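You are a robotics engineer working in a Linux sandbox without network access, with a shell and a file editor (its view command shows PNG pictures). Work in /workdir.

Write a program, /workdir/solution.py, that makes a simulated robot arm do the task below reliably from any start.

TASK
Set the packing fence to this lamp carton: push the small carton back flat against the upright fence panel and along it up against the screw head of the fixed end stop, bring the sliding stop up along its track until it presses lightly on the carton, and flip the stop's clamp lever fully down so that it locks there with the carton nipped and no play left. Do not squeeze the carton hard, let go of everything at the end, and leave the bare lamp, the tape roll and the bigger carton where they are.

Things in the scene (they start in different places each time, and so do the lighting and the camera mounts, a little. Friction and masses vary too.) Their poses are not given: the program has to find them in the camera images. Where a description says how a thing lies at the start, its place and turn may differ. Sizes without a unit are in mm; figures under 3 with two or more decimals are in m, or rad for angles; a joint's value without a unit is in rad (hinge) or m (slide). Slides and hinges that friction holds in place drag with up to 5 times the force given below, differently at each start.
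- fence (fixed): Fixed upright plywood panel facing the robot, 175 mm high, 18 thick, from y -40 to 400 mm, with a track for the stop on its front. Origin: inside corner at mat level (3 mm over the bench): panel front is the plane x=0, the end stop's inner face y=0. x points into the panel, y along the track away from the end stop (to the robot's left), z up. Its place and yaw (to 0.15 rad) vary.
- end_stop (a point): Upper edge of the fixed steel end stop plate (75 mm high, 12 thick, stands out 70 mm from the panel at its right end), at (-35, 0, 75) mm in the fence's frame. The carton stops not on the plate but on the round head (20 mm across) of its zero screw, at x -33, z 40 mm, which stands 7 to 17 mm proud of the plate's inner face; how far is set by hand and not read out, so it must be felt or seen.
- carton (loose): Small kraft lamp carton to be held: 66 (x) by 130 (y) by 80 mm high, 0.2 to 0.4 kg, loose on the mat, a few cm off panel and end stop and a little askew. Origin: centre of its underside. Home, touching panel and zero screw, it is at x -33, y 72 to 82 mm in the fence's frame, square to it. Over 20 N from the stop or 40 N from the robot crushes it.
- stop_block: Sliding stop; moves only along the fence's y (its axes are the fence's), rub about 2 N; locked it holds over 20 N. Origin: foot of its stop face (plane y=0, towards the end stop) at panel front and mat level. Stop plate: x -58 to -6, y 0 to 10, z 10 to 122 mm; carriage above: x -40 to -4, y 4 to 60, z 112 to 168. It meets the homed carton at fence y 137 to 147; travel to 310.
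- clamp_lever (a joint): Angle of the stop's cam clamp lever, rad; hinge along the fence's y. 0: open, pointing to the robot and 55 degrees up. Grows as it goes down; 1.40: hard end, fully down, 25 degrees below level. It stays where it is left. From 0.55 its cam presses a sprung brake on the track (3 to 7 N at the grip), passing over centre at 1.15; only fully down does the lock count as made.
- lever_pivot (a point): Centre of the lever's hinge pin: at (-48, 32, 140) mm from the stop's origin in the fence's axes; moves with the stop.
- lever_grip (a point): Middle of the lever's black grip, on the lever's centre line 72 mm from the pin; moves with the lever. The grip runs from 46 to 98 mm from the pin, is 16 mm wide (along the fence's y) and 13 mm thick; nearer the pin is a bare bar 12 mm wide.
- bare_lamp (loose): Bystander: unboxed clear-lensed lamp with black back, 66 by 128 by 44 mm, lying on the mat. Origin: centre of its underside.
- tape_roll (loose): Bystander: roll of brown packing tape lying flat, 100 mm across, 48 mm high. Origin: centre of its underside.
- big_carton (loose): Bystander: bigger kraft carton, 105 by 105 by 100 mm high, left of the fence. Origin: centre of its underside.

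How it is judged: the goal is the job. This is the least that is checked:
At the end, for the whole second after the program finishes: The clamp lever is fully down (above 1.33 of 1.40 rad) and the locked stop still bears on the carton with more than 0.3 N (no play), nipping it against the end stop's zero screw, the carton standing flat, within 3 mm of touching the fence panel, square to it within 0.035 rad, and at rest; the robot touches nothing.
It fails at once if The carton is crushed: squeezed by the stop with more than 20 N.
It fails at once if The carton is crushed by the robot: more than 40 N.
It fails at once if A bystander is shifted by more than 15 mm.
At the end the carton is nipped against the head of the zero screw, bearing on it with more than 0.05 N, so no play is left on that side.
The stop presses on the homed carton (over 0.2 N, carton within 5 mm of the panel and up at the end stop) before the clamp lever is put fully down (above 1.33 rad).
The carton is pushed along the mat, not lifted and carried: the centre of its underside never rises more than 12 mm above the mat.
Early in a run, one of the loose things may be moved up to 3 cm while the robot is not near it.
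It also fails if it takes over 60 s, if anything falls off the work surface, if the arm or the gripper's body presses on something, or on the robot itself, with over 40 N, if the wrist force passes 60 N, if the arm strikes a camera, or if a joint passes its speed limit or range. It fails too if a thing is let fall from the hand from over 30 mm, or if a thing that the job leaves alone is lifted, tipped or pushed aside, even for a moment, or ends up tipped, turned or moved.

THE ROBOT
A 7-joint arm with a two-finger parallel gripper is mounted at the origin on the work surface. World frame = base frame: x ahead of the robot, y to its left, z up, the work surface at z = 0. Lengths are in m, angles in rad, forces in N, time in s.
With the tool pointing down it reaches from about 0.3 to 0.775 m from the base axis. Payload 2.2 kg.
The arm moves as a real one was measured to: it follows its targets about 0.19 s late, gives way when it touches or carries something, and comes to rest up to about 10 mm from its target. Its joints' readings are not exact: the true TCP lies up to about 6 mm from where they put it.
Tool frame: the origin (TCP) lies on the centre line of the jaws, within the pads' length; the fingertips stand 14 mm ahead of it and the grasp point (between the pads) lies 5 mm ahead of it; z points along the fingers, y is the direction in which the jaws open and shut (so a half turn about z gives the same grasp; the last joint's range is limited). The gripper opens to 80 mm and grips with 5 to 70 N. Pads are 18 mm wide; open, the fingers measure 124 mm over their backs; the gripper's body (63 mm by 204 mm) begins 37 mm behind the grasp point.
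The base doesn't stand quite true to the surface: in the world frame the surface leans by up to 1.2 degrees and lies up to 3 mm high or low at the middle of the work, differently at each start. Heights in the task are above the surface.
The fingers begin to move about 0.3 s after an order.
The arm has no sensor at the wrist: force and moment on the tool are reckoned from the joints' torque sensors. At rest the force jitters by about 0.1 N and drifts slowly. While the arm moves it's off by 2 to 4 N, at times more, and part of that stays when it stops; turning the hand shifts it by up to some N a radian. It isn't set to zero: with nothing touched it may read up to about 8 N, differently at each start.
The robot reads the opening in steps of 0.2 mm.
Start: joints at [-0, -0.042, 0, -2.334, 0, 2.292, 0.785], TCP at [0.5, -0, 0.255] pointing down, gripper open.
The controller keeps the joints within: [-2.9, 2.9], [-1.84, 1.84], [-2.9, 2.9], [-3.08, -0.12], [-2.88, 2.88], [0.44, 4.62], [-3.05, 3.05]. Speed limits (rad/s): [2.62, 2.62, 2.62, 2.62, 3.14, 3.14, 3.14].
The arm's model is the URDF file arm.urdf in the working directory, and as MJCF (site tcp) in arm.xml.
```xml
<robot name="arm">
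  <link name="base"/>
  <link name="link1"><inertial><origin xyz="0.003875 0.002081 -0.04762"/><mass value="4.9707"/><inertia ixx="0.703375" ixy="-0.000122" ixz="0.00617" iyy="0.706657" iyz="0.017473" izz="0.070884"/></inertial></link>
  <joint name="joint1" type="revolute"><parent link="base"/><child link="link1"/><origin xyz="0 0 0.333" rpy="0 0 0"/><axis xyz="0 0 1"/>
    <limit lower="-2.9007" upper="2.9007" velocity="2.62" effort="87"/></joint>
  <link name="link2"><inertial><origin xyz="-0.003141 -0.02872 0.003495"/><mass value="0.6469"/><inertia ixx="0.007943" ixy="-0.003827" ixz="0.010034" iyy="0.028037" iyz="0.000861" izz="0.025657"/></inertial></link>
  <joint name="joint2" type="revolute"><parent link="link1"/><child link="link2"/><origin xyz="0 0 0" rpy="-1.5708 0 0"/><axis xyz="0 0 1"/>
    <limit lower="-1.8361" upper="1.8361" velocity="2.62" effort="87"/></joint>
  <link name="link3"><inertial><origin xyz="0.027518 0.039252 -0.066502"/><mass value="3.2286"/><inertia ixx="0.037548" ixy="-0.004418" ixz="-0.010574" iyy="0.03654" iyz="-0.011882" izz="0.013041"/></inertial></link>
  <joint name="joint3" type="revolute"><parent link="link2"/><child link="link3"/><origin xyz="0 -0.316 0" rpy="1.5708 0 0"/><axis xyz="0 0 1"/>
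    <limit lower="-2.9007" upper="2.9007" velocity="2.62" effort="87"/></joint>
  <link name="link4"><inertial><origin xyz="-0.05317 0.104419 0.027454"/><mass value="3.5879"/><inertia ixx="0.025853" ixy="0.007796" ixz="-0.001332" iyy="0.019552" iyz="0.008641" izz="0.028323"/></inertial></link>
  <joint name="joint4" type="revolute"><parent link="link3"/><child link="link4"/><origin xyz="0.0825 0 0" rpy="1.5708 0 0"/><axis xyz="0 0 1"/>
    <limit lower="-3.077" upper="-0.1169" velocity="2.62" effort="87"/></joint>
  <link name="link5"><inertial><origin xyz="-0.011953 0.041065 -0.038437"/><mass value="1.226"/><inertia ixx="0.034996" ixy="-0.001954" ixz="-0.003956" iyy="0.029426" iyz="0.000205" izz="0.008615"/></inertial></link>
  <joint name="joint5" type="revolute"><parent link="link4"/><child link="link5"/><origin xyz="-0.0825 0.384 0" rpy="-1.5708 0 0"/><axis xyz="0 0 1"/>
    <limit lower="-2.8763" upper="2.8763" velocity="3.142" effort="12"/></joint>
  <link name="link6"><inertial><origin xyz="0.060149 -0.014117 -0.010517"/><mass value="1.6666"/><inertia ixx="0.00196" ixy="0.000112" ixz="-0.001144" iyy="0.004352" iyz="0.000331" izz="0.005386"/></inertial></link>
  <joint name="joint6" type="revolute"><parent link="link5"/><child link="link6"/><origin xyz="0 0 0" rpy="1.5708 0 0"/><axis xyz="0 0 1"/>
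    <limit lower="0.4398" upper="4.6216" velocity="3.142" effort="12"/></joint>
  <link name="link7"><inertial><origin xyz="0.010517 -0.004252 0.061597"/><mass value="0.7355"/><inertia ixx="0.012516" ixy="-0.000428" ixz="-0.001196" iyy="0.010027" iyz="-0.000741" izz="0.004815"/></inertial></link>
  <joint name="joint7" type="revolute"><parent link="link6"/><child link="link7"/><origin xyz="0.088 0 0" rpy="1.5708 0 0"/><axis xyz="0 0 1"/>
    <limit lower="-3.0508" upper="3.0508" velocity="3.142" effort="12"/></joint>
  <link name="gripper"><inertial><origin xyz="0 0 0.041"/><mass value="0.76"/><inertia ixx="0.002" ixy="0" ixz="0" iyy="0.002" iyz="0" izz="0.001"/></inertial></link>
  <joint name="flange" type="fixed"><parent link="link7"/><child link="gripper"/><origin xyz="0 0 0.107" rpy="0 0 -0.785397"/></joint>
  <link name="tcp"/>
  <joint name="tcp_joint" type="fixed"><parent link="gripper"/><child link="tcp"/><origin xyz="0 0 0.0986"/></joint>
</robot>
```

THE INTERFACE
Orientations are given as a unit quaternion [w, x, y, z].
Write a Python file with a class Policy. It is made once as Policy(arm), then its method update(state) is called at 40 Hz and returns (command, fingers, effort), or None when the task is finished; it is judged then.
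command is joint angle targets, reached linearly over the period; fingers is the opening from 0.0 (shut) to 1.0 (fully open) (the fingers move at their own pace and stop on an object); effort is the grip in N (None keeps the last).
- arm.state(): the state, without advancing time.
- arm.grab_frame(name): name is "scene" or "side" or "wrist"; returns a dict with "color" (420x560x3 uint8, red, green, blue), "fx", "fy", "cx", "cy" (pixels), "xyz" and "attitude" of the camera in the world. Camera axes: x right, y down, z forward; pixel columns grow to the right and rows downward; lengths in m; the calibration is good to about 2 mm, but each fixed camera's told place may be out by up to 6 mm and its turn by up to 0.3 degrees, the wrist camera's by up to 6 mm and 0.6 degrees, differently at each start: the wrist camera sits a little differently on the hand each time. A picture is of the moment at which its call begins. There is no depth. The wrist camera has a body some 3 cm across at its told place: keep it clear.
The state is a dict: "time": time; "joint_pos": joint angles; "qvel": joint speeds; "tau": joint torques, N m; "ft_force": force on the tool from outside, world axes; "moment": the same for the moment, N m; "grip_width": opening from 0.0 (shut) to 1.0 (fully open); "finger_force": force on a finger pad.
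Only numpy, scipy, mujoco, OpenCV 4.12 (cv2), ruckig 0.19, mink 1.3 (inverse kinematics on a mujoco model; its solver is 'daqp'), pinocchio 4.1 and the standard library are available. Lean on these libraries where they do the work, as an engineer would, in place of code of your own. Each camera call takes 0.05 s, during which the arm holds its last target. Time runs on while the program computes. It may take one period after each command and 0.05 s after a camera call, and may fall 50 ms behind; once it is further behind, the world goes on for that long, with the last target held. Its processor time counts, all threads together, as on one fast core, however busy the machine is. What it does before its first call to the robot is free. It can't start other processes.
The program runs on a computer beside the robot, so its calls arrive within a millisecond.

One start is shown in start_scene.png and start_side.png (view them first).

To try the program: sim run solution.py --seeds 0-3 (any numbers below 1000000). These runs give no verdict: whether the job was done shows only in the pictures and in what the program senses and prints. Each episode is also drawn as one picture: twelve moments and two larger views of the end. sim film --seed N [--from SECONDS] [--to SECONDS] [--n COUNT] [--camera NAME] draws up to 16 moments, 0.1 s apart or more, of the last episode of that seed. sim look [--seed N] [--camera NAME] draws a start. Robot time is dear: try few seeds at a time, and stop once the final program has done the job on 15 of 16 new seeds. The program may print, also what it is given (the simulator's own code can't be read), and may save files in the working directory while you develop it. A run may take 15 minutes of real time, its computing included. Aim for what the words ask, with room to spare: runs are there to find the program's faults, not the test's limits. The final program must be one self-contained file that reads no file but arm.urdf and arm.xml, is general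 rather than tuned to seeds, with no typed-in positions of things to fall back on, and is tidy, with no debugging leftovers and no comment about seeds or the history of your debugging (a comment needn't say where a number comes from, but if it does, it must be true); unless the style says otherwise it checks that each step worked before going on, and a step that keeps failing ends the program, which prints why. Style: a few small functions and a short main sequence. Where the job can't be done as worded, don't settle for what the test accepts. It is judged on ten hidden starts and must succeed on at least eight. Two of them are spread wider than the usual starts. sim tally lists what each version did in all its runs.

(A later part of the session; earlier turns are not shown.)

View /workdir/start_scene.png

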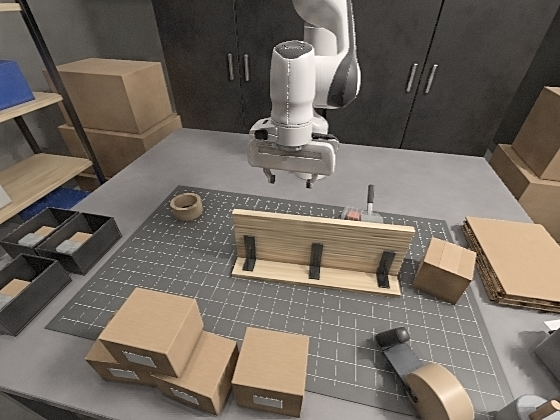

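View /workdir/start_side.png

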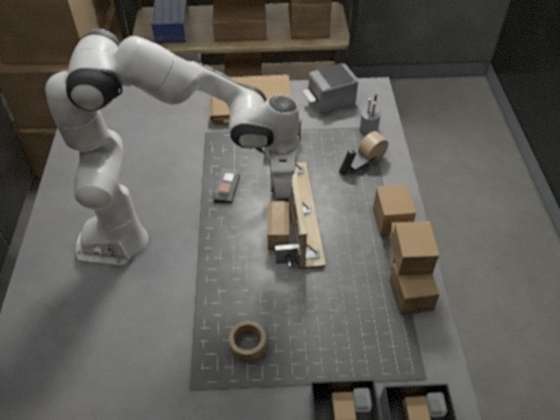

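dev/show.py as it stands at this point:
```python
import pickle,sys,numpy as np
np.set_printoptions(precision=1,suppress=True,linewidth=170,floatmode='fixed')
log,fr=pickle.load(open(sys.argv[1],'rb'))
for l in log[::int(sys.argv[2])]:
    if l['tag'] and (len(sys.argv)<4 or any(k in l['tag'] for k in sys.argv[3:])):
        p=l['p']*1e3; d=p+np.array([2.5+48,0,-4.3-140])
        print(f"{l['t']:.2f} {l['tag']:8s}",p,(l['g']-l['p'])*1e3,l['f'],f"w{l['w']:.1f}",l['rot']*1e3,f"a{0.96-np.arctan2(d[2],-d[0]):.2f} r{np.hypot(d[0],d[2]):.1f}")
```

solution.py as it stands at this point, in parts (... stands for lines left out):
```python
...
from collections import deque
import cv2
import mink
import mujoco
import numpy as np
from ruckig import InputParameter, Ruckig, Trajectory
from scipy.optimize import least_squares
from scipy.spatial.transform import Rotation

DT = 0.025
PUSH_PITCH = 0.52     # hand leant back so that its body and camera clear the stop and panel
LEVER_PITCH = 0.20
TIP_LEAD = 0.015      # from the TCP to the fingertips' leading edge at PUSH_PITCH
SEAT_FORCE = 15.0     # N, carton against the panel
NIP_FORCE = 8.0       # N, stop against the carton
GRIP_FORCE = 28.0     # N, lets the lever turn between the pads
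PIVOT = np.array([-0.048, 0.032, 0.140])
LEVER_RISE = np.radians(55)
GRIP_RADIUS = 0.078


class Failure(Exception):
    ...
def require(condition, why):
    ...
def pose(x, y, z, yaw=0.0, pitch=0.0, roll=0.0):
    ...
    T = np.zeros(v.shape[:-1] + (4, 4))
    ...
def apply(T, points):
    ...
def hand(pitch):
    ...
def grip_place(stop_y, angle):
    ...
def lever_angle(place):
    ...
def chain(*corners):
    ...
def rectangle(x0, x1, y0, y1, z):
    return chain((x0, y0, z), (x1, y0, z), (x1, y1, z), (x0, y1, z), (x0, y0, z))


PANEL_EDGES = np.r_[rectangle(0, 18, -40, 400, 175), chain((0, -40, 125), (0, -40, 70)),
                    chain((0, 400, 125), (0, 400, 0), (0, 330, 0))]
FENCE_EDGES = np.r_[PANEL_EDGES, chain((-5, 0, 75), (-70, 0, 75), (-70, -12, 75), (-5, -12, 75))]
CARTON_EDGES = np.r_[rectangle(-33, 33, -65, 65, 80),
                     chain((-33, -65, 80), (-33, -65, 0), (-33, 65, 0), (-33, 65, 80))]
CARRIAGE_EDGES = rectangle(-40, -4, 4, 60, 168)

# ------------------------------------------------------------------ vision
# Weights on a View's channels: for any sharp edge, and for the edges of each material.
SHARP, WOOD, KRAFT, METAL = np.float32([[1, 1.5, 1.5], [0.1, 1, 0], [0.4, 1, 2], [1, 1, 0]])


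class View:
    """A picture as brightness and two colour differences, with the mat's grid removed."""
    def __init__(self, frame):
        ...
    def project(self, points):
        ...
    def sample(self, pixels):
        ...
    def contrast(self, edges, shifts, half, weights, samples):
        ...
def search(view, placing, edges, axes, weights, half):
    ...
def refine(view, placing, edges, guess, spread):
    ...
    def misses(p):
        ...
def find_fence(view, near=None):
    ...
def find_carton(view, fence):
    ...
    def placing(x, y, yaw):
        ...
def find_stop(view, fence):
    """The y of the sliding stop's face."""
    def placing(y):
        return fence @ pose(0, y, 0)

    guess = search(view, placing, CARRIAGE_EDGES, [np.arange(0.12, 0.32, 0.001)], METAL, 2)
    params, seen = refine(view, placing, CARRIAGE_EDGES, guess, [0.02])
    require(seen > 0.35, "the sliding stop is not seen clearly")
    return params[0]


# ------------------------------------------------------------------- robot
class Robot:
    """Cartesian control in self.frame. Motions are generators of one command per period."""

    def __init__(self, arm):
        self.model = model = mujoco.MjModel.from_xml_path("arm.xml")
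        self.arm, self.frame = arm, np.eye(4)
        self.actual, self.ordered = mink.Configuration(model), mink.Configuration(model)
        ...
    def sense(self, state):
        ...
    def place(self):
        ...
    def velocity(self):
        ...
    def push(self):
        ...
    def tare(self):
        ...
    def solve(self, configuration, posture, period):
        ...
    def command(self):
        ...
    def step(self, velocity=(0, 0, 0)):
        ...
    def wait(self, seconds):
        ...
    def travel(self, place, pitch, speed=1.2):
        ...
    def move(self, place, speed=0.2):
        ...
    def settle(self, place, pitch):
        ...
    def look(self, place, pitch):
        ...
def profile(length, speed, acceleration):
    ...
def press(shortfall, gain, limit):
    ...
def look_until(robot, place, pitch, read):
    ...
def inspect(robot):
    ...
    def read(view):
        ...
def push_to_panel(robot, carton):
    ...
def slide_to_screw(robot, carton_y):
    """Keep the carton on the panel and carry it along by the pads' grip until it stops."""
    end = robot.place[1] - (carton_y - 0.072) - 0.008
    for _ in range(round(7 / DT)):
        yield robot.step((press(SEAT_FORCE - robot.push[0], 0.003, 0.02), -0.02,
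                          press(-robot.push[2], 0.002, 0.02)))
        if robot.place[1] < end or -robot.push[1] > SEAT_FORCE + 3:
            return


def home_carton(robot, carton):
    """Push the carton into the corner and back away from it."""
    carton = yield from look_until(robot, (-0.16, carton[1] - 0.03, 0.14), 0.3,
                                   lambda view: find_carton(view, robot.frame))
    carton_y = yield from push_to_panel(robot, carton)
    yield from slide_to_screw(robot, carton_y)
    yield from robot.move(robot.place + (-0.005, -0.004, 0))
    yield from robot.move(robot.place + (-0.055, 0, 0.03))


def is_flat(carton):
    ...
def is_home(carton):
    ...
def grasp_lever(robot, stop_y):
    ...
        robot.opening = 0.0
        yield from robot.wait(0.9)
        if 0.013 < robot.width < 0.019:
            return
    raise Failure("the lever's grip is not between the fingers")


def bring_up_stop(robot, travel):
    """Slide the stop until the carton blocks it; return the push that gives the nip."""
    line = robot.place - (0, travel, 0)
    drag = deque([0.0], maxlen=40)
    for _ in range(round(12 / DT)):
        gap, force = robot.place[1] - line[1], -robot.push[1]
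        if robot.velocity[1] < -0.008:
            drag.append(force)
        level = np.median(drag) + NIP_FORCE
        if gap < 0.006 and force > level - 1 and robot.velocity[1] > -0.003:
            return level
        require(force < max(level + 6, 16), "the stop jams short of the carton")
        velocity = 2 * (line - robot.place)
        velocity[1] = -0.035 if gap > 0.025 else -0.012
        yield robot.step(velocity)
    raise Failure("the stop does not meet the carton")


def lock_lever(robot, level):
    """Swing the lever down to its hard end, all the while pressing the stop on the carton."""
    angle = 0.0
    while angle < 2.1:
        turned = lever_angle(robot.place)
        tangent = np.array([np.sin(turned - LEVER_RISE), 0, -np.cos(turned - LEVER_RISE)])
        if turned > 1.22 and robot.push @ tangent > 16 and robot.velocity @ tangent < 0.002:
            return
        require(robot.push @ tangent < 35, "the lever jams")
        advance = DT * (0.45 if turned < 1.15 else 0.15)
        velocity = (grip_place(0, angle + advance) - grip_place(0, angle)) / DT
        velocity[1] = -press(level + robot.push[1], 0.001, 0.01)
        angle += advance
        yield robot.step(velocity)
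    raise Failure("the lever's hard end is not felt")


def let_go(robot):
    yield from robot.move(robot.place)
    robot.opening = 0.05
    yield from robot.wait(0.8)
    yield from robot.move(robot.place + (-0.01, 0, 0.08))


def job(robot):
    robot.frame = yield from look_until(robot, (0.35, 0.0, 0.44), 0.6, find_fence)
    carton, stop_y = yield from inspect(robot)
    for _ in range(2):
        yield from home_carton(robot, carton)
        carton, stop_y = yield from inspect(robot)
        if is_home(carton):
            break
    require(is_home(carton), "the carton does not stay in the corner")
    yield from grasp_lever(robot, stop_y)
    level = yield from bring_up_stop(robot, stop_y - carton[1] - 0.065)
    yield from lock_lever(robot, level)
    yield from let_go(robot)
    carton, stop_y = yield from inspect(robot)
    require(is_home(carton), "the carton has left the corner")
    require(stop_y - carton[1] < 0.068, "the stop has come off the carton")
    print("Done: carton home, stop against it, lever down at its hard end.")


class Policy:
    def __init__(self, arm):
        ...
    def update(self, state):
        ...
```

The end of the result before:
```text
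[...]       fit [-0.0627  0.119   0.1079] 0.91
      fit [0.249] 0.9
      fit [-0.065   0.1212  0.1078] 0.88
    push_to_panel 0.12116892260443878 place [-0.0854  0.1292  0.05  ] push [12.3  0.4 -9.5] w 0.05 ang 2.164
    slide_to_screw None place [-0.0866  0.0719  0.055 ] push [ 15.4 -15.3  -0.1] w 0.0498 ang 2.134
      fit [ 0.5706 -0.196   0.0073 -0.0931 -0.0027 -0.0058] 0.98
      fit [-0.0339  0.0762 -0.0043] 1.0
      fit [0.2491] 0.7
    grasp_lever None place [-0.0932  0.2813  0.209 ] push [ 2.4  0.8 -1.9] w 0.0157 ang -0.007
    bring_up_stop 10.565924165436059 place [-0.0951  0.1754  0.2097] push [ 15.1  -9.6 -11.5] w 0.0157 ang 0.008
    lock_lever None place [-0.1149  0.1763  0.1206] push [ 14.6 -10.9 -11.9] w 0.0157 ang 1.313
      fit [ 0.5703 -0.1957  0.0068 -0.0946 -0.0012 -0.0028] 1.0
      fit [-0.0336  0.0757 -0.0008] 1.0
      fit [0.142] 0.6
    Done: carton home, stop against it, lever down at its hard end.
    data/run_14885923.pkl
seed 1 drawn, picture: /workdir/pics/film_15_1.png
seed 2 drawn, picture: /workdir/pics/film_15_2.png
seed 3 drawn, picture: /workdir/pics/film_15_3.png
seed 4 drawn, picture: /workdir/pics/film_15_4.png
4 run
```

```bash
cd /workdir; python3 dev/show.py data/run_14885923.pkl 8 push_to slide_to bring lock let_go | grep -v -e travel -e settle| cut -c1-12,20-; python3 dev/show.py data/run_14886624.pkl 8 slide_to bring lock| cut -c1-12,20-
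```

View /workdir/pics/film_15_4.png

```text
8.14 push_to[-138.6  130.0   50.1] [ 4.2  2.3 -4.1] [ 0.2 -0.5 -0.3] w50.0 [-1.0  0.8  0.5] a1.78 r128.9
8.34 push_to[-135.9  130.1   50.1] [ 7.6  1.9 -4.1] [ 0.8 -0.7 -0.9] w50.0 [-0.2 -2.8  0.3] a1.79 r127.1
8.54 push_to[-129.8  130.0   51.2] [ 7.5  1.6 -5.5] [ 1.1  0.1 -0.5] w50.0 [ -0.2 -12.0   0.2] a1.83 r122.3
8.74 push_to[-123.7  129.9   51.6] [ 7.4  1.4 -6.5] [ 1.0  1.9 -0.8] w50.0 [ -0.2 -20.4   0.2] a1.86 r118.1
8.94 push_to[-118.1  129.8   51.3] [ 7.8  1.2 -6.8] [ 1.9  2.1 -1.8] w50.0 [ -0.1 -26.4   0.6] a1.90 r114.9
9.14 push_to[-113.7  130.3   51.1] [ 9.3  0.4 -7.0] [ 2.7  0.7 -2.7] w50.0 [  0.4 -27.1   2.1] a1.94 r112.6
9.34 push_to[-107.9  130.4   51.0] [ 9.6 -0.3 -7.3] [ 3.2  0.7 -2.7] w50.0 [  0.7 -26.8   2.6] a1.98 r109.6
9.54 push_to[-102.2  130.2   50.7] [ 9.8 -0.5 -7.4] [ 3.3  1.0 -3.4] w50.0 [  1.1 -26.5   1.9] a2.03 r106.9
9.74 push_to[-96.3 129.9  50.5] [10.0 -0.5 -7.4] [ 2.2  1.2 -2.3] w50.0 [  1.1 -26.7   1.4] a2.08 r104.4
9.94 push_to[-90.3 129.4  50.5] [10.0 -0.2 -7.6] [ 2.7  0.8 -2.8] w50.0 [  1.1 -26.8   0.8] a2.13 r101.9
10.14 push_t [-85.6 129.2  50.1] [11.2 -0.1 -7.2] [ 5.9  0.0 -3.7] w50.0 [  1.3 -25.1   0.5] a2.17 r100.5
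10.34 push_t [-85.4 129.2  50.1] [14.6 -0.1 -4.4] [11.1  0.3 -8.5] w50.0 [  1.8 -24.5  -0.2] a2.18 r100.5
10.54 slide_w [-85.3 129.2  50.2] [15.6 -3.6 -0.6] [ 13.8   0.4 -10.4] w50.0 [  2.5 -21.9  -1.2] a2.18 r100.4
10.74 slide_w [-85.3 129.0  50.5] [16.5 -7.4  2.7] [13.3 -1.4 -7.6] w50.0 [  5.1 -14.3   0.5] a2.18 r100.1
10.94 slide_w [-85.3 128.8  50.8] [ 17.5 -11.2   5.0] [13.1 -3.4 -5.9] w50.0 [ 9.3 -7.5  3.9] a2.17 r99.8
11.14 slide_w [-85.3 128.5  51.0] [ 18.9 -14.9   6.8] [12.5 -5.0 -5.0] w50.0 [13.3 -2.2  7.3] a2.17 r99.6
11.34 slide_w [-85.3 128.3  51.3] [ 20.1 -18.7   8.5] [13.5 -6.6 -4.7] w50.0 [17.5  2.7 10.6] a2.17 r99.3
11.54 slide_w [-85.4 128.0  51.5] [ 20.9 -22.4  10.1] [13.8 -8.4 -4.2] w49.8 [21.7  7.1 13.5] a2.17 r99.1
11.74 slide_w [-85.4 127.5  51.8] [ 22.0 -25.9  11.1] [12.6 -9.5 -2.5] w49.8 [25.9 10.9 15.6] a2.17 r98.9
11.94 slide_w [-85.4 123.9  51.9] [ 23.6 -26.3  11.9] [12.4 -8.6 -2.4] w49.8 [28.7 14.2 12.3] a2.17 r98.7
12.14 slide_w [-85.3 120.8  52.1] [ 24.7 -27.2  12.6] [12.9 -9.2 -1.9] w49.8 [31.9 17.5  9.9] a2.17 r98.6
12.34 slide_w [-85.3 118.2  52.2] [ 25.7 -28.6  13.2] [ 13.6 -10.3  -2.3] w49.8 [35.2 20.5  7.9] a2.17 r98.4
12.54 slide_w [-85.2 115.3  52.3] [ 26.2 -29.7  14.2] [ 14.4 -10.6  -2.1] w49.8 [38.4 23.0  5.4] a2.17 r98.3
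12.74 slide_w [-85.2 111.6  52.5] [ 26.2 -30.0  14.9] [15.1 -9.9 -2.6] w49.8 [41.3 25.4  1.9] a2.17 r98.2
12.94 slide_w [-85.3 107.4  52.6] [ 26.4 -29.8  15.5] [15.2 -9.1 -1.3] w49.8 [42.2 27.0  0.3] a2.17 r98.1
13.14 slide_w [-85.4 102.9  52.7] [ 26.3 -29.3  16.0] [15.3 -9.5 -1.4] w49.8 [42.3 28.2 -0.5] a2.17 r98.0
13.34 slide_w [-85.5  98.4  52.8] [ 26.6 -28.8  16.7] [14.0 -9.7 -2.1] w49.8 [42.3 29.2 -1.3] a2.17 r98.0
13.54 slide_w [-85.6  94.3  52.9] [ 27.1 -28.7  17.1] [14.9 -9.2 -0.2] w49.8 [42.7 30.7 -1.7] a2.16 r97.9
13.74 slide_w [-85.7  90.6  53.0] [ 27.4 -29.0  17.2] [ 14.7 -10.1  -0.6] w49.8 [43.4 32.1 -1.9] a2.16 r97.9
13.94 slide_w [-85.8  87.9  53.1] [ 27.8 -30.3  17.1] [ 14.3 -10.1   0.2] w49.8 [44.8 33.4 -0.4] a2.16 r97.8
14.14 slide_w [-85.9  87.7  53.2] [ 28.2 -34.1  17.0] [ 14.4 -11.3  -0.5] w49.8 [48.2 34.7  2.5] a2.16 r97.7
14.34 slide_w [-86.0  87.4  53.4] [ 28.5 -37.8  16.9] [ 14.8 -13.3   0.2] w49.8 [51.9 36.1  5.2] a2.16 r97.6
14.54 slide_w [-86.1  87.0  53.6] [ 28.7 -41.4  16.6] [ 14.8 -15.0   0.2] w49.8 [55.4 37.5  8.0] a2.16 r97.4
14.74 slide_w [-86.2  86.3  53.8] [ 28.9 -44.7  16.5] [ 14.6 -15.8  -0.1] w49.8 [58.6 39.0 10.4] a2.16 r97.3
14.94 slide_w [-86.2  84.3  54.0] [ 29.1 -46.7  16.3] [ 14.9 -15.5  -0.1] w49.8 [60.4 40.0 11.4] a2.15 r97.1
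15.14 slide_w [-86.3  80.6  54.3] [ 29.3 -47.0  15.9] [ 14.9 -13.8   0.4] w49.8 [60.7 40.6 11.3] a2.15 r96.9
15.34 slide_w [-86.4  76.5  54.6] [ 29.4 -46.9  15.3] [ 15.3 -15.5   0.9] w49.8 [60.4 41.2 11.1] a2.15 r96.6
15.54 slide_w [-86.6  72.4  55.0] [ 29.1 -46.8  15.1] [ 15.5 -15.5  -0.3] w49.8 [59.9 41.7 10.8] a2.15 r96.4
23.51 bring_ [-93.2 281.3 209.0] [-0.4 -3.5 -4.5] [ 2.4  0.8 -1.9] w15.7 [ -0.1 318.9  -1.8] a-0.03 r77.5
23.71 bring_ [-93.2 281.3 209.0] [ -0.4 -10.5  -4.5] [ 2.3  0.6 -1.9] w15.7 [ -0.1 318.9  -1.8] a-0.03 r77.5
23.91 bring_ [-93.2 280.2 208.9] [ -0.4 -16.4  -4.5] [ 4.3 -1.0 -4.3] w15.7 [  0.1 319.2  -3.9] a-0.03 r77.4
24.11 bring_ [-93.3 275.1 208.9] [ -0.2 -18.3  -4.4] [ 5.0 -1.3 -4.3] w15.7 [ -0.2 319.5  -8.6] a-0.03 r77.5
24.31 bring_ [-93.6 267.8 208.9] [  0.2 -18.0  -4.4] [ 4.6 -1.8 -4.4] w15.7 [ -2.9 319.1  -8.7] a-0.02 r77.6
24.51 bring_ [-93.8 260.3 208.9] [  0.6 -17.5  -4.4] [ 5.2 -2.0 -3.8] w15.7 [ -5.6 318.7  -8.7] a-0.02 r77.8
24.71 bring_ [-94.0 253.1 208.9] [  1.1 -17.3  -4.3] [ 5.0 -2.4 -4.8] w15.7 [ -8.5 318.5  -8.5] a-0.02 r77.9
24.91 bring_ [-94.2 245.9 208.9] [  1.7 -17.1  -4.3] [ 6.1 -1.4 -3.8] w15.7 [-11.2 318.5  -8.4] a-0.02 r78.0
25.11 bring_ [-94.4 238.8 208.9] [  2.4 -17.0  -4.3] [ 6.5 -1.7 -4.8] w15.7 [-11.7 319.4  -8.6] a-0.01 r78.1
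25.31 bring_ [-94.6 231.8 208.9] [  3.1 -17.0  -4.2] [ 7.5 -1.6 -4.6] w15.7 [-11.6 320.7  -8.5] a-0.01 r78.2
25.51 bring_ [-94.7 224.8 209.0] [  3.8 -17.0  -4.3] [ 7.1 -1.2 -5.0] w15.7 [-11.5 322.0  -8.4] a-0.01 r78.3
25.71 bring_ [-94.8 217.8 209.1] [  4.5 -17.0  -4.4] [ 6.9 -2.6 -5.2] w15.7 [-11.3 323.3  -8.3] a-0.01 r78.5
25.91 bring_ [-94.9 210.7 209.1] [  5.2 -17.0  -4.5] [ 7.9 -2.1 -6.7] w15.7 [-11.1 324.6  -8.2] a-0.01 r78.6
26.11 bring_ [-94.9 203.7 209.2] [  6.0 -16.9  -4.7] [ 8.9 -2.8 -6.2] w15.7 [-10.8 325.7  -8.1] a-0.01 r78.7
26.31 bring_ [-95.0 196.7 209.3] [  6.8 -15.2  -4.9] [ 8.8 -1.5 -5.5] w15.7 [-10.5 326.7  -8.0] a-0.01 r78.8
26.51 bring_ [-95.1 190.8 209.4] [  7.6 -11.6  -5.2] [11.3 -1.7 -6.0] w15.7 [-10.5 327.5  -8.2] a-0.01 r78.9
26.71 bring_ [-95.1 187.8 209.4] [  8.4 -11.1  -5.4] [11.8 -1.8 -7.7] w15.7 [-10.5 327.8  -8.1] a-0.01 r78.9
26.91 bring_ [-95.1 185.4 209.5] [  9.2 -11.1  -5.7] [12.7 -2.9 -8.0] w15.7 [-10.3 328.0  -8.1] a-0.01 r79.0
27.11 bring_ [-95.1 182.9 209.5] [  9.9 -11.0  -5.9] [13.0 -2.6 -8.7] w15.7 [-10.2 328.2  -8.1] a-0.01 r79.0
27.31 bring_ [-95.1 180.3 209.6] [ 10.7 -10.8  -6.2] [ 12.5  -2.4 -10.5] w15.7 [-10.1 328.4  -8.1] a-0.01 r79.1
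27.51 bring_ [-95.1 177.8 209.6] [ 11.5 -10.7  -6.5] [ 13.1  -2.3 -10.7] w15.7 [-10.0 328.6  -8.1] a-0.01 r79.1
27.71 bring_ [-95.1 176.3 209.7] [ 12.2 -11.6  -6.8] [ 13.7  -2.6 -10.2] w15.7 [ -9.4 328.9  -7.3] a-0.01 r79.1
27.91 bring_ [-95.1 176.1 209.7] [ 13.0 -13.8  -7.1] [13.4 -3.7 -9.8] w15.7 [ -8.1 329.1  -6.4] a-0.01 r79.1
28.11 bring_ [-95.1 176.0 209.7] [ 13.8 -16.1  -7.4] [ 14.1  -4.4 -10.0] w15.7 [ -6.9 329.3  -5.3] a-0.01 r79.1
28.31 bring_ [-95.1 175.9 209.6] [ 14.5 -18.4  -7.6] [14.1 -5.3 -9.6] w15.7 [ -5.7 329.5  -4.4] a-0.01 r79.1
28.51 bring_ [-95.1 175.8 209.7] [ 15.3 -20.7  -7.9] [ 14.1  -5.8 -10.5] w15.7 [ -4.5 329.7  -3.3] a-0.01 r79.1
28.71 bring_ [-95.1 175.6 209.6] [ 16.0 -22.9  -8.2] [ 14.4  -6.7 -10.9] w15.7 [ -3.3 329.9  -2.3] a-0.01 r79.1
28.91 bring_ [-95.1 175.5 209.6] [ 16.8 -25.2  -8.4] [ 14.7  -7.9 -11.2] w15.7 [ -2.2 330.1  -1.3] a-0.01 r79.1
29.11 lock_l95.1 175.4 209.6] [ 15.9 -26.9  -9.7] [ 15.0  -9.9 -11.5] w15.7 [ -1.0 330.2  -0.3] a-0.01 r79.1
29.31 lock_l95.1 175.3 209.6] [ 10.5 -26.9 -14.1] [ 15.1 -10.9 -11.3] w15.7 [ -0.3 330.4   0.3] a-0.01 r79.1
29.51 lock_l95.2 175.3 209.5] [  5.5 -26.8 -18.8] [ 14.9 -10.8 -13.3] w15.7 [ -0.2 328.3   0.3] a-0.01 r79.0
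29.71 lock_l95.9 175.4 209.0] [  1.6 -26.8 -23.6] [ 14.5 -10.1 -14.8] w15.7 [  0.8 318.4   0.8] a0.00 r79.0
29.91 lock_l97.2 175.4 208.1] [ -1.1 -26.9 -28.4] [ 12.8 -10.3 -17.1] w15.7 [  2.2 305.6   1.3] a0.02 r79.0
30.11 lock_l98.5 175.4 207.0] [ -3.4 -27.0 -33.4] [ 12.5 -10.7 -19.9] w15.7 [  3.7 292.7   1.9] a0.04 r79.0
30.31 lock_l99.8 175.4 206.0] [ -5.1 -26.9 -38.7] [ 12.4 -11.6 -22.4] w15.7 [  5.1 280.3   2.4] a0.06 r79.0
30.51 lock_l101.5  175.5  204.4] [ -5.8 -26.7 -43.7] [ 13.5 -11.9 -23.8] w15.7 [  6.2 270.3   3.1] a0.09 r78.9
30.71 lock_l107.4  175.7  197.3] [ -1.7 -26.6 -43.4] [ 12.3 -12.3 -20.5] w15.7 [  6.4 274.2   4.5] a0.21 r77.8
30.91 lock_l115.1  176.0  183.9] [  4.7 -26.7 -36.9] [ 13.5 -11.1 -16.1] w15.7 [  6.4 289.3   6.2] a0.41 r75.8
31.11 lock_l120.2  176.3  168.7] [  9.2 -27.0 -28.7] [ 12.9 -10.9 -12.4] w15.7 [  7.2 304.1   7.3] a0.62 r73.8
31.31 lock_l121.7  176.4  157.8] [ 10.8 -27.0 -24.8] [ 12.4 -10.9 -11.4] w15.7 [  8.7 311.0   7.4] a0.77 r72.5
31.51 lock_l121.8  176.4  149.2] [ 11.6 -27.0 -23.2] [ 12.0 -10.2 -10.3] w15.7 [ 10.3 312.8   7.6] a0.89 r71.5
31.71 lock_l121.2  176.4  141.1] [ 12.3 -27.0 -22.0] [  9.3 -10.9  -8.7] w15.7 [ 10.0 309.2  11.1] a1.00 r70.7
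31.91 lock_l119.7  176.4  133.6] [ 12.7 -26.9 -21.2] [  7.8 -10.6  -7.4] w15.7 [  9.6 305.9  13.8] a1.11 r70.0
32.11 lock_l117.3  176.3  126.0] [ 11.5 -26.9 -16.9] [  7.9 -10.1  -6.5] w15.7 [  9.6 306.5  14.4] a1.23 r69.2
32.31 lock_l114.9  176.3  120.6] [ 10.0 -26.9 -13.7] [  8.5 -10.8  -6.9] w15.7 [  9.6 308.2  15.1] a1.31 r68.6
32.51 lock_l114.9  176.3  120.6] [ 10.9 -26.8 -15.9] [ 14.3 -11.4 -10.8] w15.7 [  9.2 308.0  14.8] a1.31 r68.6
32.71 lock_l114.9  176.3  120.7] [ 11.9 -26.7 -18.0] [ 14.1 -11.3 -10.7] w15.7 [  8.9 308.0  14.6] a1.31 r68.6
32.91 lock_l114.9  176.3  120.6] [ 13.0 -26.6 -20.0] [ 14.3 -11.1 -11.3] w15.7 [  8.6 308.0  14.2] a1.31 r68.6
33.11 let_go-114.9  176.4  120.6] [ 12.3 -24.6 -19.0] [ 14.7 -10.7 -12.5] w15.7 [  8.5 308.0  14.0] a1.31 r68.6
33.31 let_go-115.0  176.6  120.6] [  5.0 -10.2  -7.7] [ 14.2  -9.2 -12.4] w15.7 [  8.4 308.0  12.4] a1.31 r68.7
33.51 let_go-115.0  177.1  120.9] [ 0.2 -1.0 -0.5] [ 9.7 -3.4 -6.8] w15.7 [  6.7 306.8   5.8] a1.31 r68.6
33.71 let_go-115.1  177.2  121.0] [ 0.2 -0.9 -0.4] [ 5.3  1.1 -2.5] w15.7 [  4.1 306.2   1.2] a1.31 r68.7
33.91 let_go-115.1  177.2  121.0] [ 0.2 -0.9 -0.4] [ 4.4  1.4 -2.5] w15.7 [  3.5 306.0   0.8] a1.31 r68.7
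34.11 let_go-115.0  176.2  121.0] [ 0.0  0.2 -0.4] [-0.4  1.1  0.7] w31.3 [  3.5 305.9  -1.5] a1.31 r68.5
34.31 let_go-115.0  175.9  121.0] [ 0.0  0.4 -0.4] [-0.3  1.1  0.6] w48.6 [  3.4 306.0  -2.0] a1.31 r68.6
34.51 let_go-115.0  175.9  121.0] [-0.2  0.4  1.2] [-0.3  1.1  0.7] w50.0 [  3.4 306.0  -2.0] a1.31 r68.6
34.71 let_go-114.7  175.9  121.4] [-3.2  0.3 22.9] [-0.1  1.2  0.8] w50.0 [  3.4 305.1  -2.0] a1.30 r68.1
34.91 let_go-112.9  175.1  134.0] [-9.6  1.0 47.7] [-0.1  1.2  2.5] w50.0 [  0.1 300.0  -3.8] a1.12 r63.3
35.11 let_go-112.9  173.4  169.1] [-12.0   2.5  31.1] [-0.1  1.4  0.9] w50.0 [ -6.1 299.6 -14.3] a0.58 r67.1
10.55 slide_w [-80.0 119.0  49.8] [17.9  0.7 -1.9] [12.2 -1.0 -8.8] w50.0 [  6.4 -22.2  -2.9] a2.23 r99.0
10.75 slide_w [-79.9 118.9  50.1] [19.3 -3.1  1.0] [12.6 -1.8 -6.8] w50.0 [  7.0 -15.0  -3.8] a2.23 r98.7
10.95 slide_w [-79.8 118.8  50.2] [20.6 -7.1  3.3] [12.6 -2.4 -5.7] w50.0 [ 7.4 -7.6 -3.5] a2.23 r98.5
11.15 slide_w [-79.8 118.6  50.4] [ 21.9 -10.9   5.1] [12.8 -4.2 -4.3] w50.0 [ 8.9 -1.4 -1.6] a2.23 r98.3
11.35 slide_w [-79.7 118.4  50.6] [ 22.7 -14.7   6.4] [14.2 -4.8 -3.6] w50.0 [12.7  3.2  1.3] a2.23 r98.1
11.55 slide_w [-79.8 118.2  50.8] [ 23.3 -18.5   7.7] [13.9 -6.1 -3.6] w50.0 [17.1  6.7  3.9] a2.23 r97.9
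11.75 slide_w [-79.8 118.0  51.0] [ 23.9 -22.3   8.7] [14.5 -7.5 -2.5] w49.8 [21.7  9.7  6.0] a2.23 r97.8
11.95 slide_w [-79.8 117.4  51.2] [ 23.9 -25.7   9.3] [15.2 -8.2 -2.0] w49.8 [26.1 12.3  7.2] a2.23 r97.6
12.15 slide_w [-79.8 113.5  51.3] [ 24.0 -25.8  10.0] [14.4 -8.1 -1.7] w49.8 [28.7 14.7  3.2] a2.23 r97.5
12.35 slide_w [-79.8 107.6  51.5] [ 24.5 -23.9  10.2] [14.3 -8.4 -1.0] w50.0 [30.1 17.9 -3.1] a2.22 r97.3
12.55 slide_w [-79.9 102.9  51.6] [ 25.0 -23.2  10.3] [14.1 -8.5 -1.0] w50.0 [31.0 20.7 -5.9] a2.22 r97.2
12.75 slide_w [-80.0  98.3  51.8] [ 25.7 -22.6  10.3] [14.1 -8.9  0.3] w50.0 [30.3 23.5 -6.7] a2.22 r97.1
12.95 slide_w [-80.1  93.3  51.9] [ 26.7 -21.6   9.5] [12.7 -7.5  2.7] w50.0 [29.0 26.6 -7.5] a2.22 r97.0
13.15 slide_w [-80.2  88.7  51.9] [ 28.0 -21.0   8.5] [13.6 -6.7  2.1] w50.0 [27.8 28.9 -7.7] a2.22 r97.1
13.35 slide_w [-80.2  86.7  51.8] [ 28.3 -23.0   8.0] [14.5 -8.6  0.7] w50.0 [28.9 29.5 -6.2] a2.22 r97.1
13.55 slide_w [-80.3  85.3  51.9] [ 28.7 -25.6   8.0] [14.3 -9.9 -0.5] w50.0 [31.0 29.8 -4.9] a2.22 r97.1
13.75 slide_w [-80.3  85.1  52.0] [ 29.0 -29.4   8.0] [ 14.8 -11.6  -0.2] w49.8 [34.6 30.8 -3.1] a2.22 r97.0
13.95 slide_w [-80.4  84.9  52.1] [ 29.1 -33.2   7.8] [ 15.1 -13.6   0.7] w49.8 [38.3 31.9 -1.1] a2.22 r96.9
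14.15 slide_w [-80.4  84.6  52.2] [ 28.9 -36.9   7.5] [ 15.8 -15.0  -0.1] w49.8 [41.7 32.5  1.2] a2.22 r96.8
14.35 slide_w [-80.5  84.1  52.3] [ 28.5 -40.4   7.6] [ 15.9 -16.1  -0.5] w49.8 [45.0 32.6  3.5] a2.22 r96.8
14.55 slide_w [-80.6  82.0  52.2] [ 27.7 -42.3   7.7] [ 16.7 -16.5   0.5] w49.8 [47.3 33.1  3.7] a2.21 r96.9
14.75 slide_w [-80.7  77.2  52.0] [ 27.4 -41.5   7.9] [ 15.1 -15.6   0.0] w49.8 [47.1 32.6  2.8] a2.21 r97.2
14.95 slide_w [-80.9  72.4  51.7] [ 27.4 -40.7   8.2] [ 15.7 -16.2  -0.1] w49.8 [46.6 32.5  2.3] a2.21 r97.5
22.92 bring_ [-92.7 285.7 209.2] [-0.6 -8.7 -4.6] [ 2.1 -0.9 -1.6] w15.7 [ -0.7 319.8  -1.9] a-0.03 r77.4
23.12 bring_ [-92.7 284.9 209.2] [ -0.6 -14.9  -4.5] [ 4.0 -3.3 -3.6] w15.7 [ -0.5 320.0  -3.4] a-0.03 r77.4
23.32 bring_ [-92.8 280.3 209.1] [ -0.4 -17.4  -4.5] [ 3.5 -2.5 -3.7] w15.7 [ -0.7 320.6  -7.9] a-0.03 r77.4
23.52 bring_ [-93.0 273.1 209.1] [ -0.2 -17.1  -4.4] [ 4.2 -2.8 -3.6] w15.7 [ -3.5 320.8  -8.1] a-0.03 r77.5
23.72 bring_ [-93.2 265.5 209.1] [  0.2 -16.5  -4.3] [ 4.4 -2.4 -3.4] w15.7 [ -6.4 320.8  -8.2] a-0.03 r77.6
23.92 bring_ [-93.4 258.2 209.0] [  0.6 -16.2  -4.2] [ 4.7 -1.9 -3.6] w15.7 [ -9.2 321.0  -8.3] a-0.03 r77.7
24.12 bring_ [-93.6 250.9 209.0] [  1.2 -15.9  -4.1] [ 6.1 -2.4 -3.1] w15.7 [-11.9 321.4  -8.5] a-0.02 r77.8
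24.32 bring_ [-93.8 243.8 209.0] [  1.7 -15.8  -4.0] [ 6.2 -2.9 -4.5] w15.7 [-12.3 322.3  -8.6] a-0.02 r77.8
24.52 bring_ [-93.9 236.7 209.0] [  2.3 -15.8  -4.0] [ 6.5 -3.1 -3.4] w15.7 [-12.1 323.3  -8.6] a-0.02 r77.9
24.72 bring_ [-93.9 229.6 209.1] [  2.8 -15.6  -4.0] [ 6.2 -3.0 -4.4] w15.7 [-11.9 324.2  -8.5] a-0.02 r78.0
24.92 bring_ [-94.0 222.5 209.1] [  3.4 -15.6  -4.0] [ 7.1 -2.0 -4.6] w15.7 [-11.7 325.0  -8.2] a-0.02 r78.1
25.12 bring_ [-94.1 215.4 209.2] [  4.1 -15.4  -4.0] [ 6.8 -2.5 -4.7] w15.7 [-11.4 325.8  -8.2] a-0.02 r78.2
25.32 bring_ [-94.2 208.3 209.2] [  4.7 -15.3  -4.1] [ 8.0 -3.4 -5.7] w15.7 [-11.1 326.4  -8.0] a-0.02 r78.3
25.52 bring_ [-94.3 201.1 209.3] [  5.5 -15.2  -4.1] [ 8.9 -2.7 -5.1] w15.7 [-10.9 326.9  -7.9] a-0.02 r78.4
25.72 bring_ [-94.4 194.0 209.3] [  6.2 -11.6  -4.2] [ 8.4 -2.8 -5.3] w15.7 [-10.7 327.3  -7.8] a-0.02 r78.5
25.92 bring_ [-94.5 189.2 209.3] [ 7.0 -9.2 -4.3] [10.0 -3.2 -5.8] w15.7 [-11.1 327.4  -8.1] a-0.02 r78.5
26.12 bring_ [-94.5 186.6 209.4] [ 7.7 -9.0 -4.4] [10.1 -1.3 -5.8] w15.7 [-11.2 327.5  -8.0] a-0.02 r78.6
26.32 bring_ [-94.5 184.1 209.4] [ 8.4 -8.9 -4.5] [10.8 -2.6 -5.8] w15.7 [-11.2 327.5  -8.0] a-0.02 r78.6
26.52 bring_ [-94.5 181.5 209.4] [ 9.1 -8.6 -4.6] [11.7 -1.9 -6.0] w15.7 [-11.3 327.5  -8.1] a-0.02 r78.6
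26.72 bring_ [-94.5 178.8 209.4] [ 9.9 -8.4 -4.7] [12.1 -2.0 -7.3] w15.7 [-11.4 327.6  -8.1] a-0.02 r78.6
26.92 bring_ [-94.6 176.2 209.5] [10.7 -8.2 -4.8] [12.5 -1.9 -7.8] w15.7 [-11.4 327.6  -8.2] a-0.02 r78.7
27.12 bring_ [-94.6 173.7 209.5] [11.5 -8.1 -4.9] [12.6 -2.3 -7.2] w15.7 [-11.5 327.7  -8.2] a-0.02 r78.7
27.32 bring_ [-94.7 172.2 209.5] [12.3 -9.0 -5.0] [12.4 -2.5 -6.5] w15.7 [-10.9 327.7  -7.6] a-0.02 r78.7
27.52 bring_ [-94.7 172.1 209.5] [ 13.1 -11.3  -5.1] [12.2 -4.0 -6.1] w15.7 [ -9.6 327.8  -6.8] a-0.01 r78.7
27.72 bring_ [-94.7 172.0 209.5] [ 13.9 -13.6  -5.2] [12.3 -4.9 -6.5] w15.7 [ -8.4 327.7  -5.9] a-0.01 r78.7
27.92 bring_ [-94.7 171.9 209.5] [ 14.7 -15.9  -5.4] [12.1 -6.3 -6.8] w15.7 [ -7.2 327.7  -5.0] a-0.01 r78.7
28.12 bring_ [-94.7 171.8 209.5] [ 15.5 -18.2  -5.5] [11.8 -7.4 -6.9] w15.7 [ -6.0 327.7  -4.1] a-0.01 r78.7
28.32 bring_ [-94.7 171.6 209.5] [ 16.3 -20.4  -5.6] [11.3 -8.3 -6.6] w15.7 [ -4.9 327.6  -3.2] a-0.02 r78.7
28.52 bring_ [-94.7 171.5 209.5] [ 17.0 -22.7  -5.7] [11.5 -8.6 -6.7] w15.7 [ -3.7 327.6  -2.3] a-0.02 r78.7
28.72 lock_l94.7 171.4 209.5] [ 13.0 -23.3  -8.9] [11.8 -9.7 -6.2] w15.7 [ -2.6 327.5  -1.4] a-0.02 r78.8
28.92 lock_l94.7 171.3 209.4] [  7.8 -23.2 -13.5] [ 11.3 -10.1  -6.2] w15.7 [ -2.0 327.7  -1.0] a-0.01 r78.7
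29.12 lock_l94.9 171.3 209.3] [  3.1 -23.1 -18.4] [  8.9 -10.6  -8.4] w15.7 [ -1.7 327.5  -0.8] a-0.01 r78.7
29.32 lock_l95.5 171.3 208.8] [ -0.6 -22.9 -23.4] [ 10.6 -11.0 -13.1] w15.7 [ -1.7 321.4  -0.6] a-0.00 r78.6
29.52 lock_l96.8 171.4 207.8] [ -3.1 -22.8 -28.3] [ 10.6 -10.8 -16.4] w15.7 [ -2.2 308.9  -0.6] a0.02 r78.6
29.72 lock_l98.0 171.5 206.8] [ -5.2 -22.7 -33.5] [ 10.3 -10.3 -19.1] w15.7 [ -2.7 296.2  -0.6] a0.04 r78.5
29.92 lock_l99.2 171.6 205.8] [ -6.7 -22.8 -39.0] [ 11.3 -10.1 -21.0] w15.7 [ -3.2 284.1  -0.6] a0.06 r78.5
30.12 lock_l102.1  171.6  202.8] [ -6.0 -22.7 -42.7] [ 13.5 -10.5 -23.6] w15.7 [ -3.3 279.7  -0.7] a0.11 r78.0
30.32 lock_l108.2  171.9  195.2] [ -1.3 -22.8 -42.0] [ 11.2 -11.4 -18.3] w15.7 [ -3.1 284.1  -0.6] a0.24 r77.0
30.52 lock_l115.3  172.2  182.9] [  4.9 -22.7 -36.6] [ 11.6 -11.6 -16.1] w15.7 [ -2.2 298.1  -0.5] a0.42 r75.4
30.72 lock_l120.6  172.4  168.4] [  9.9 -22.8 -29.2] [ 13.2 -10.7 -12.1] w15.7 [ -0.7 312.7  -0.4] a0.63 r74.1
30.92 lock_l122.9  172.6  157.0] [ 12.5 -22.9 -24.7] [ 12.5  -9.6 -11.1] w15.7 [  0.9 321.0  -0.5] a0.79 r73.5
31.12 lock_l123.5  172.7  148.1] [ 14.2 -23.0 -22.7] [13.0 -9.9 -9.8] w15.7 [  2.3 325.0  -0.8] a0.91 r73.1
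31.32 lock_l123.4  172.7  139.5] [ 15.7 -23.0 -21.0] [11.8 -9.4 -8.7] w15.7 [  3.8 324.4  -1.0] a1.03 r73.1
31.52 lock_l122.5  172.8  131.5] [ 17.0 -23.2 -19.6] [ 9.9 -9.2 -7.7] w15.7 [  5.3 321.3  -1.5] a1.14 r73.2
31.72 lock_l120.8  172.8  123.7] [ 16.2 -23.2 -14.0] [  9.8 -10.4  -5.9] w15.7 [  7.2 323.4  -2.0] a1.24 r73.3
31.92 lock_l119.2  172.8  118.3] [ 15.5 -23.2 -10.7] [  9.2 -10.3  -4.7] w15.7 [  8.7 326.4  -2.2] a1.32 r73.4
32.12 lock_l117.9  172.7  115.0] [ 15.2 -23.0  -9.6] [ 7.8 -9.9 -4.2] w15.7 [  8.7 327.9  -0.9] a1.37 r73.5
32.32 lock_l116.8  172.7  112.4] [ 15.2 -23.1  -9.0] [ 8.4 -9.1 -4.0] w15.7 [  8.4 328.5   0.4] a1.41 r73.6
32.52 lock_l115.6  172.7  109.8] [ 15.2 -23.0  -8.6] [  8.3 -10.5  -4.3] w15.7 [  8.2 329.0   1.6] a1.45 r73.7
32.72 lock_l115.3  172.6  109.1] [ 16.0 -23.0  -9.9] [13.3 -9.9 -8.6] w15.7 [  7.7 329.2   2.6] a1.46 r73.7
32.92 lock_l115.3  172.6  109.1] [ 17.2 -23.0 -11.9] [ 13.3 -10.0  -8.5] w15.7 [  7.3 329.2   3.2] a1.46 r73.7
33.12 lock_l115.3  172.6  109.1] [ 18.6 -22.9 -13.8] [13.8 -9.9 -9.4] w15.7 [  6.9 329.2   3.8] a1.46 r73.7
```

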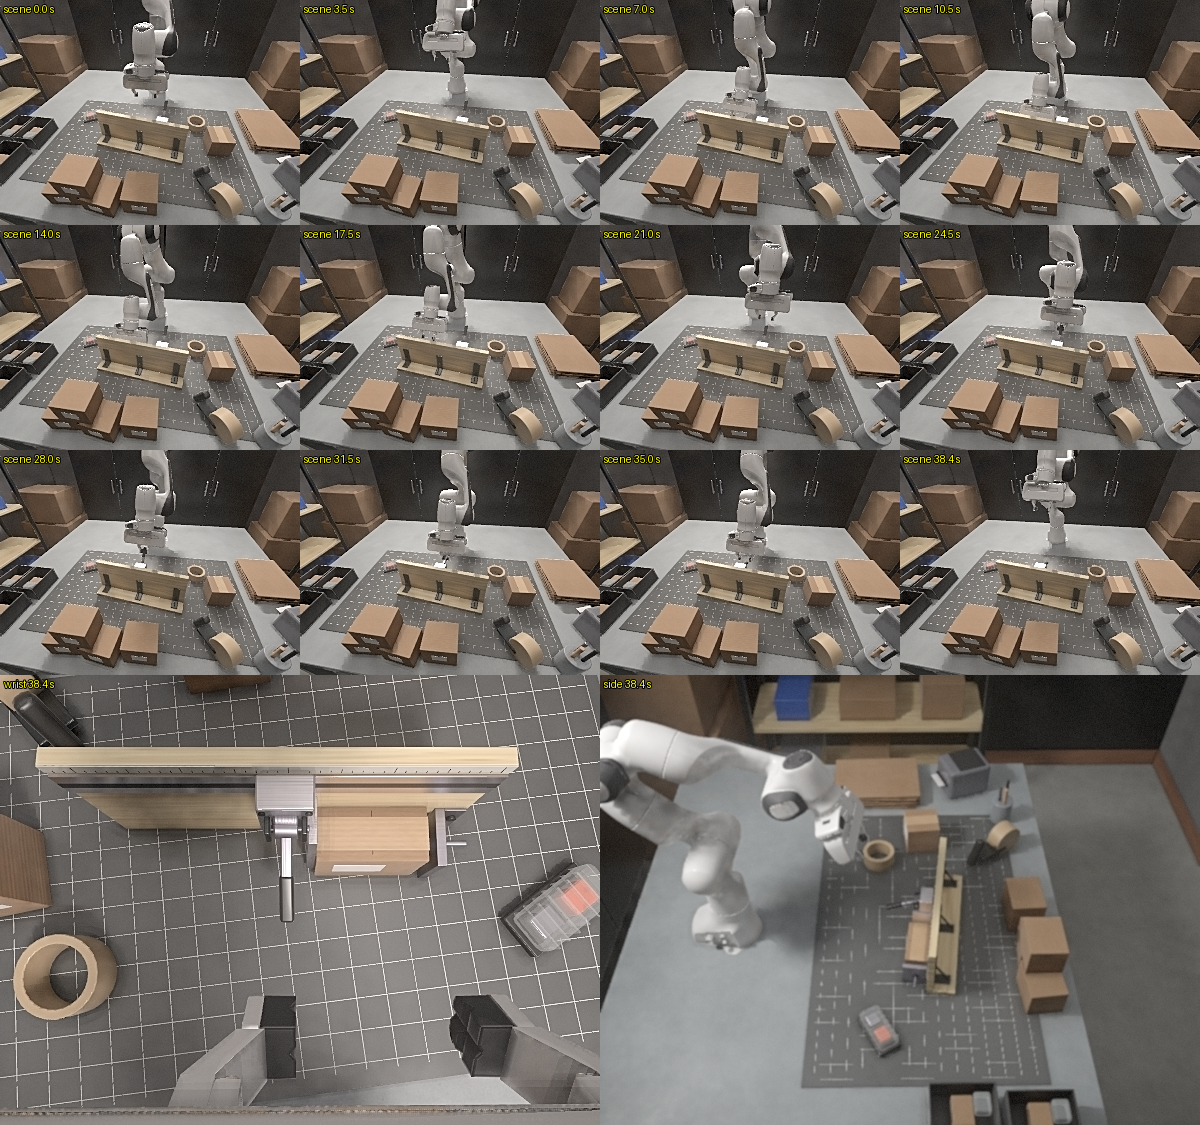

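```bash
cd /workdir; python3 - <<'EOF'
s=open('solution.py').read()
a=s.index("def bring_up_stop"); b=s.index("def let_go")
s=s[:a]+'''def bring_up_stop(robot, travel):
    """Slide the stop until the carton blocks it; return the push that gives the nip."""
    end = robot.place[1] - travel
    drag = deque([0.0], maxlen=40)
    for _ in range(round(12 / DT)):
        gap, force = robot.place[1] - end, -robot.push[1]
        if robot.velocity[1] < -0.008:
            drag.append(force)
        level = np.median(drag) + NIP_FORCE
        if gap < 0.006 and force > level - 1 and robot.velocity[1] > -0.003:
            return level
        require(force < max(level + 6, 16), "the stop jams short of the carton")
        velocity = press(-robot.push, 0.001, 0.01)
        velocity[1] = -0.035 if gap > 0.025 else -0.012
        yield robot.step(velocity)
    raise Failure("the stop does not meet the carton")


def lock_lever(robot, level):
    """Swing the lever down to its hard end, all the while pressing the stop on the carton."""
    for _ in range(round(9 / DT)):
        angle = lever_angle(robot.place)
        down = np.array([np.sin(angle - LEVER_RISE), 0, -np.cos(angle - LEVER_RISE)])
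        radial = np.cross((0, 1, 0), down)
        if angle > 1.15 and robot.push @ down > 18 and robot.velocity @ down < 0.002:
            return
        require(robot.push @ down < 32, "the lever jams")
        velocity = (0.03 if angle < 1.15 else 0.012) * down
        velocity += press(-robot.push @ radial, 0.003, 0.03) * radial
        velocity[1] = -press(level + robot.push[1], 0.001, 0.01)
        yield robot.step(velocity)
    raise Failure("the lever's hard end is not felt")


'''+s[b:]
s=s.replace('''    """Push the carton into the corner and back away from it."""''','''    """Push the carton into the corner and back away; return the x at which the panel was felt."""''')
s=s.replace('''    yield from slide_to_screw(robot, carton_y)
''','''    yield from slide_to_screw(robot, carton_y)
    panel_x = robot.place[0] + TIP_LEAD + 0.066
''').replace('''(-0.055, 0, 0.03))
''','''(-0.055, 0, 0.03))
    return panel_x
''').replace("        yield from home_carton(","        panel_x = yield from home_carton(").replace('''    yield from grasp_lever(''','''    robot.frame = robot.frame @ pose(panel_x, 0, 0)    # touch corrects the camera's mounting error
    yield from grasp_lever(''').replace("round(7 / DT)","round(8 / DT)").replace("GRIP_FORCE = 28.0","GRIP_FORCE = 25.0")
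s=s.replace('''CARRIAGE_EDGES = rectangle(-40, -4, 4, 60, 168)
''','''CARRIAGE_EDGES = rectangle(-40, -4, 4, 60, 168)
GRIP_EDGES = rectangle(-98, -46, -8, 8, 6.5)    # upper face, about the pin, lever level
''')
s=s.replace('''    return params[0]

''','''    return params[0]


def find_lever(view, fence, stop_y):
    """The lever's angle, to about 0.1 rad."""
    def placing(angle):
        return fence @ pose(*(PIVOT + (0, stop_y, 0)), pitch=LEVER_RISE - angle)

    return search(view, placing, GRIP_EDGES, [np.arange(0, 1.6, 0.01)], METAL, 2)[0]

''',1)
open('solution.py','w').write(s)
EOF
cat > dev/lv.py <<'EOF'
import sys; sys.path.insert(0,'.')
from solution import *
import pickle,glob
ims=[]
for fn in sorted(glob.glob('data/run_*')):
    log,fr=pickle.load(open(fn,'rb')); o=[]
    for f in (fr[1],fr[-1]):
        v=View(f); F=find_fence(v); s=find_stop(v,F); o.append(find_lever(v,F,s))
    u=v.project(apply(F,PIVOT+(-.03,s,0))).astype(int); ims.append(cv2.resize(f['color'][u[1]-70:u[1]+70,u[0]-40:u[0]+120,::-1],None,fx=2.5,fy=2.5))
    print(fn,np.round(o,2))
cv2.imwrite('m1.png',np.hstack(ims[:5]))
EOF
python3 dev/lv.py
```

View /workdir/m1.png

```text
data/run_14495617.pkl [0.25 1.44]
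data/run_14884569.pkl [0.18 1.45]
data/run_14885923.pkl [0.18 1.42]
data/run_14886624.pkl [0.07 1.4 ]
data/run_14886960.pkl [0.19 1.44]
```

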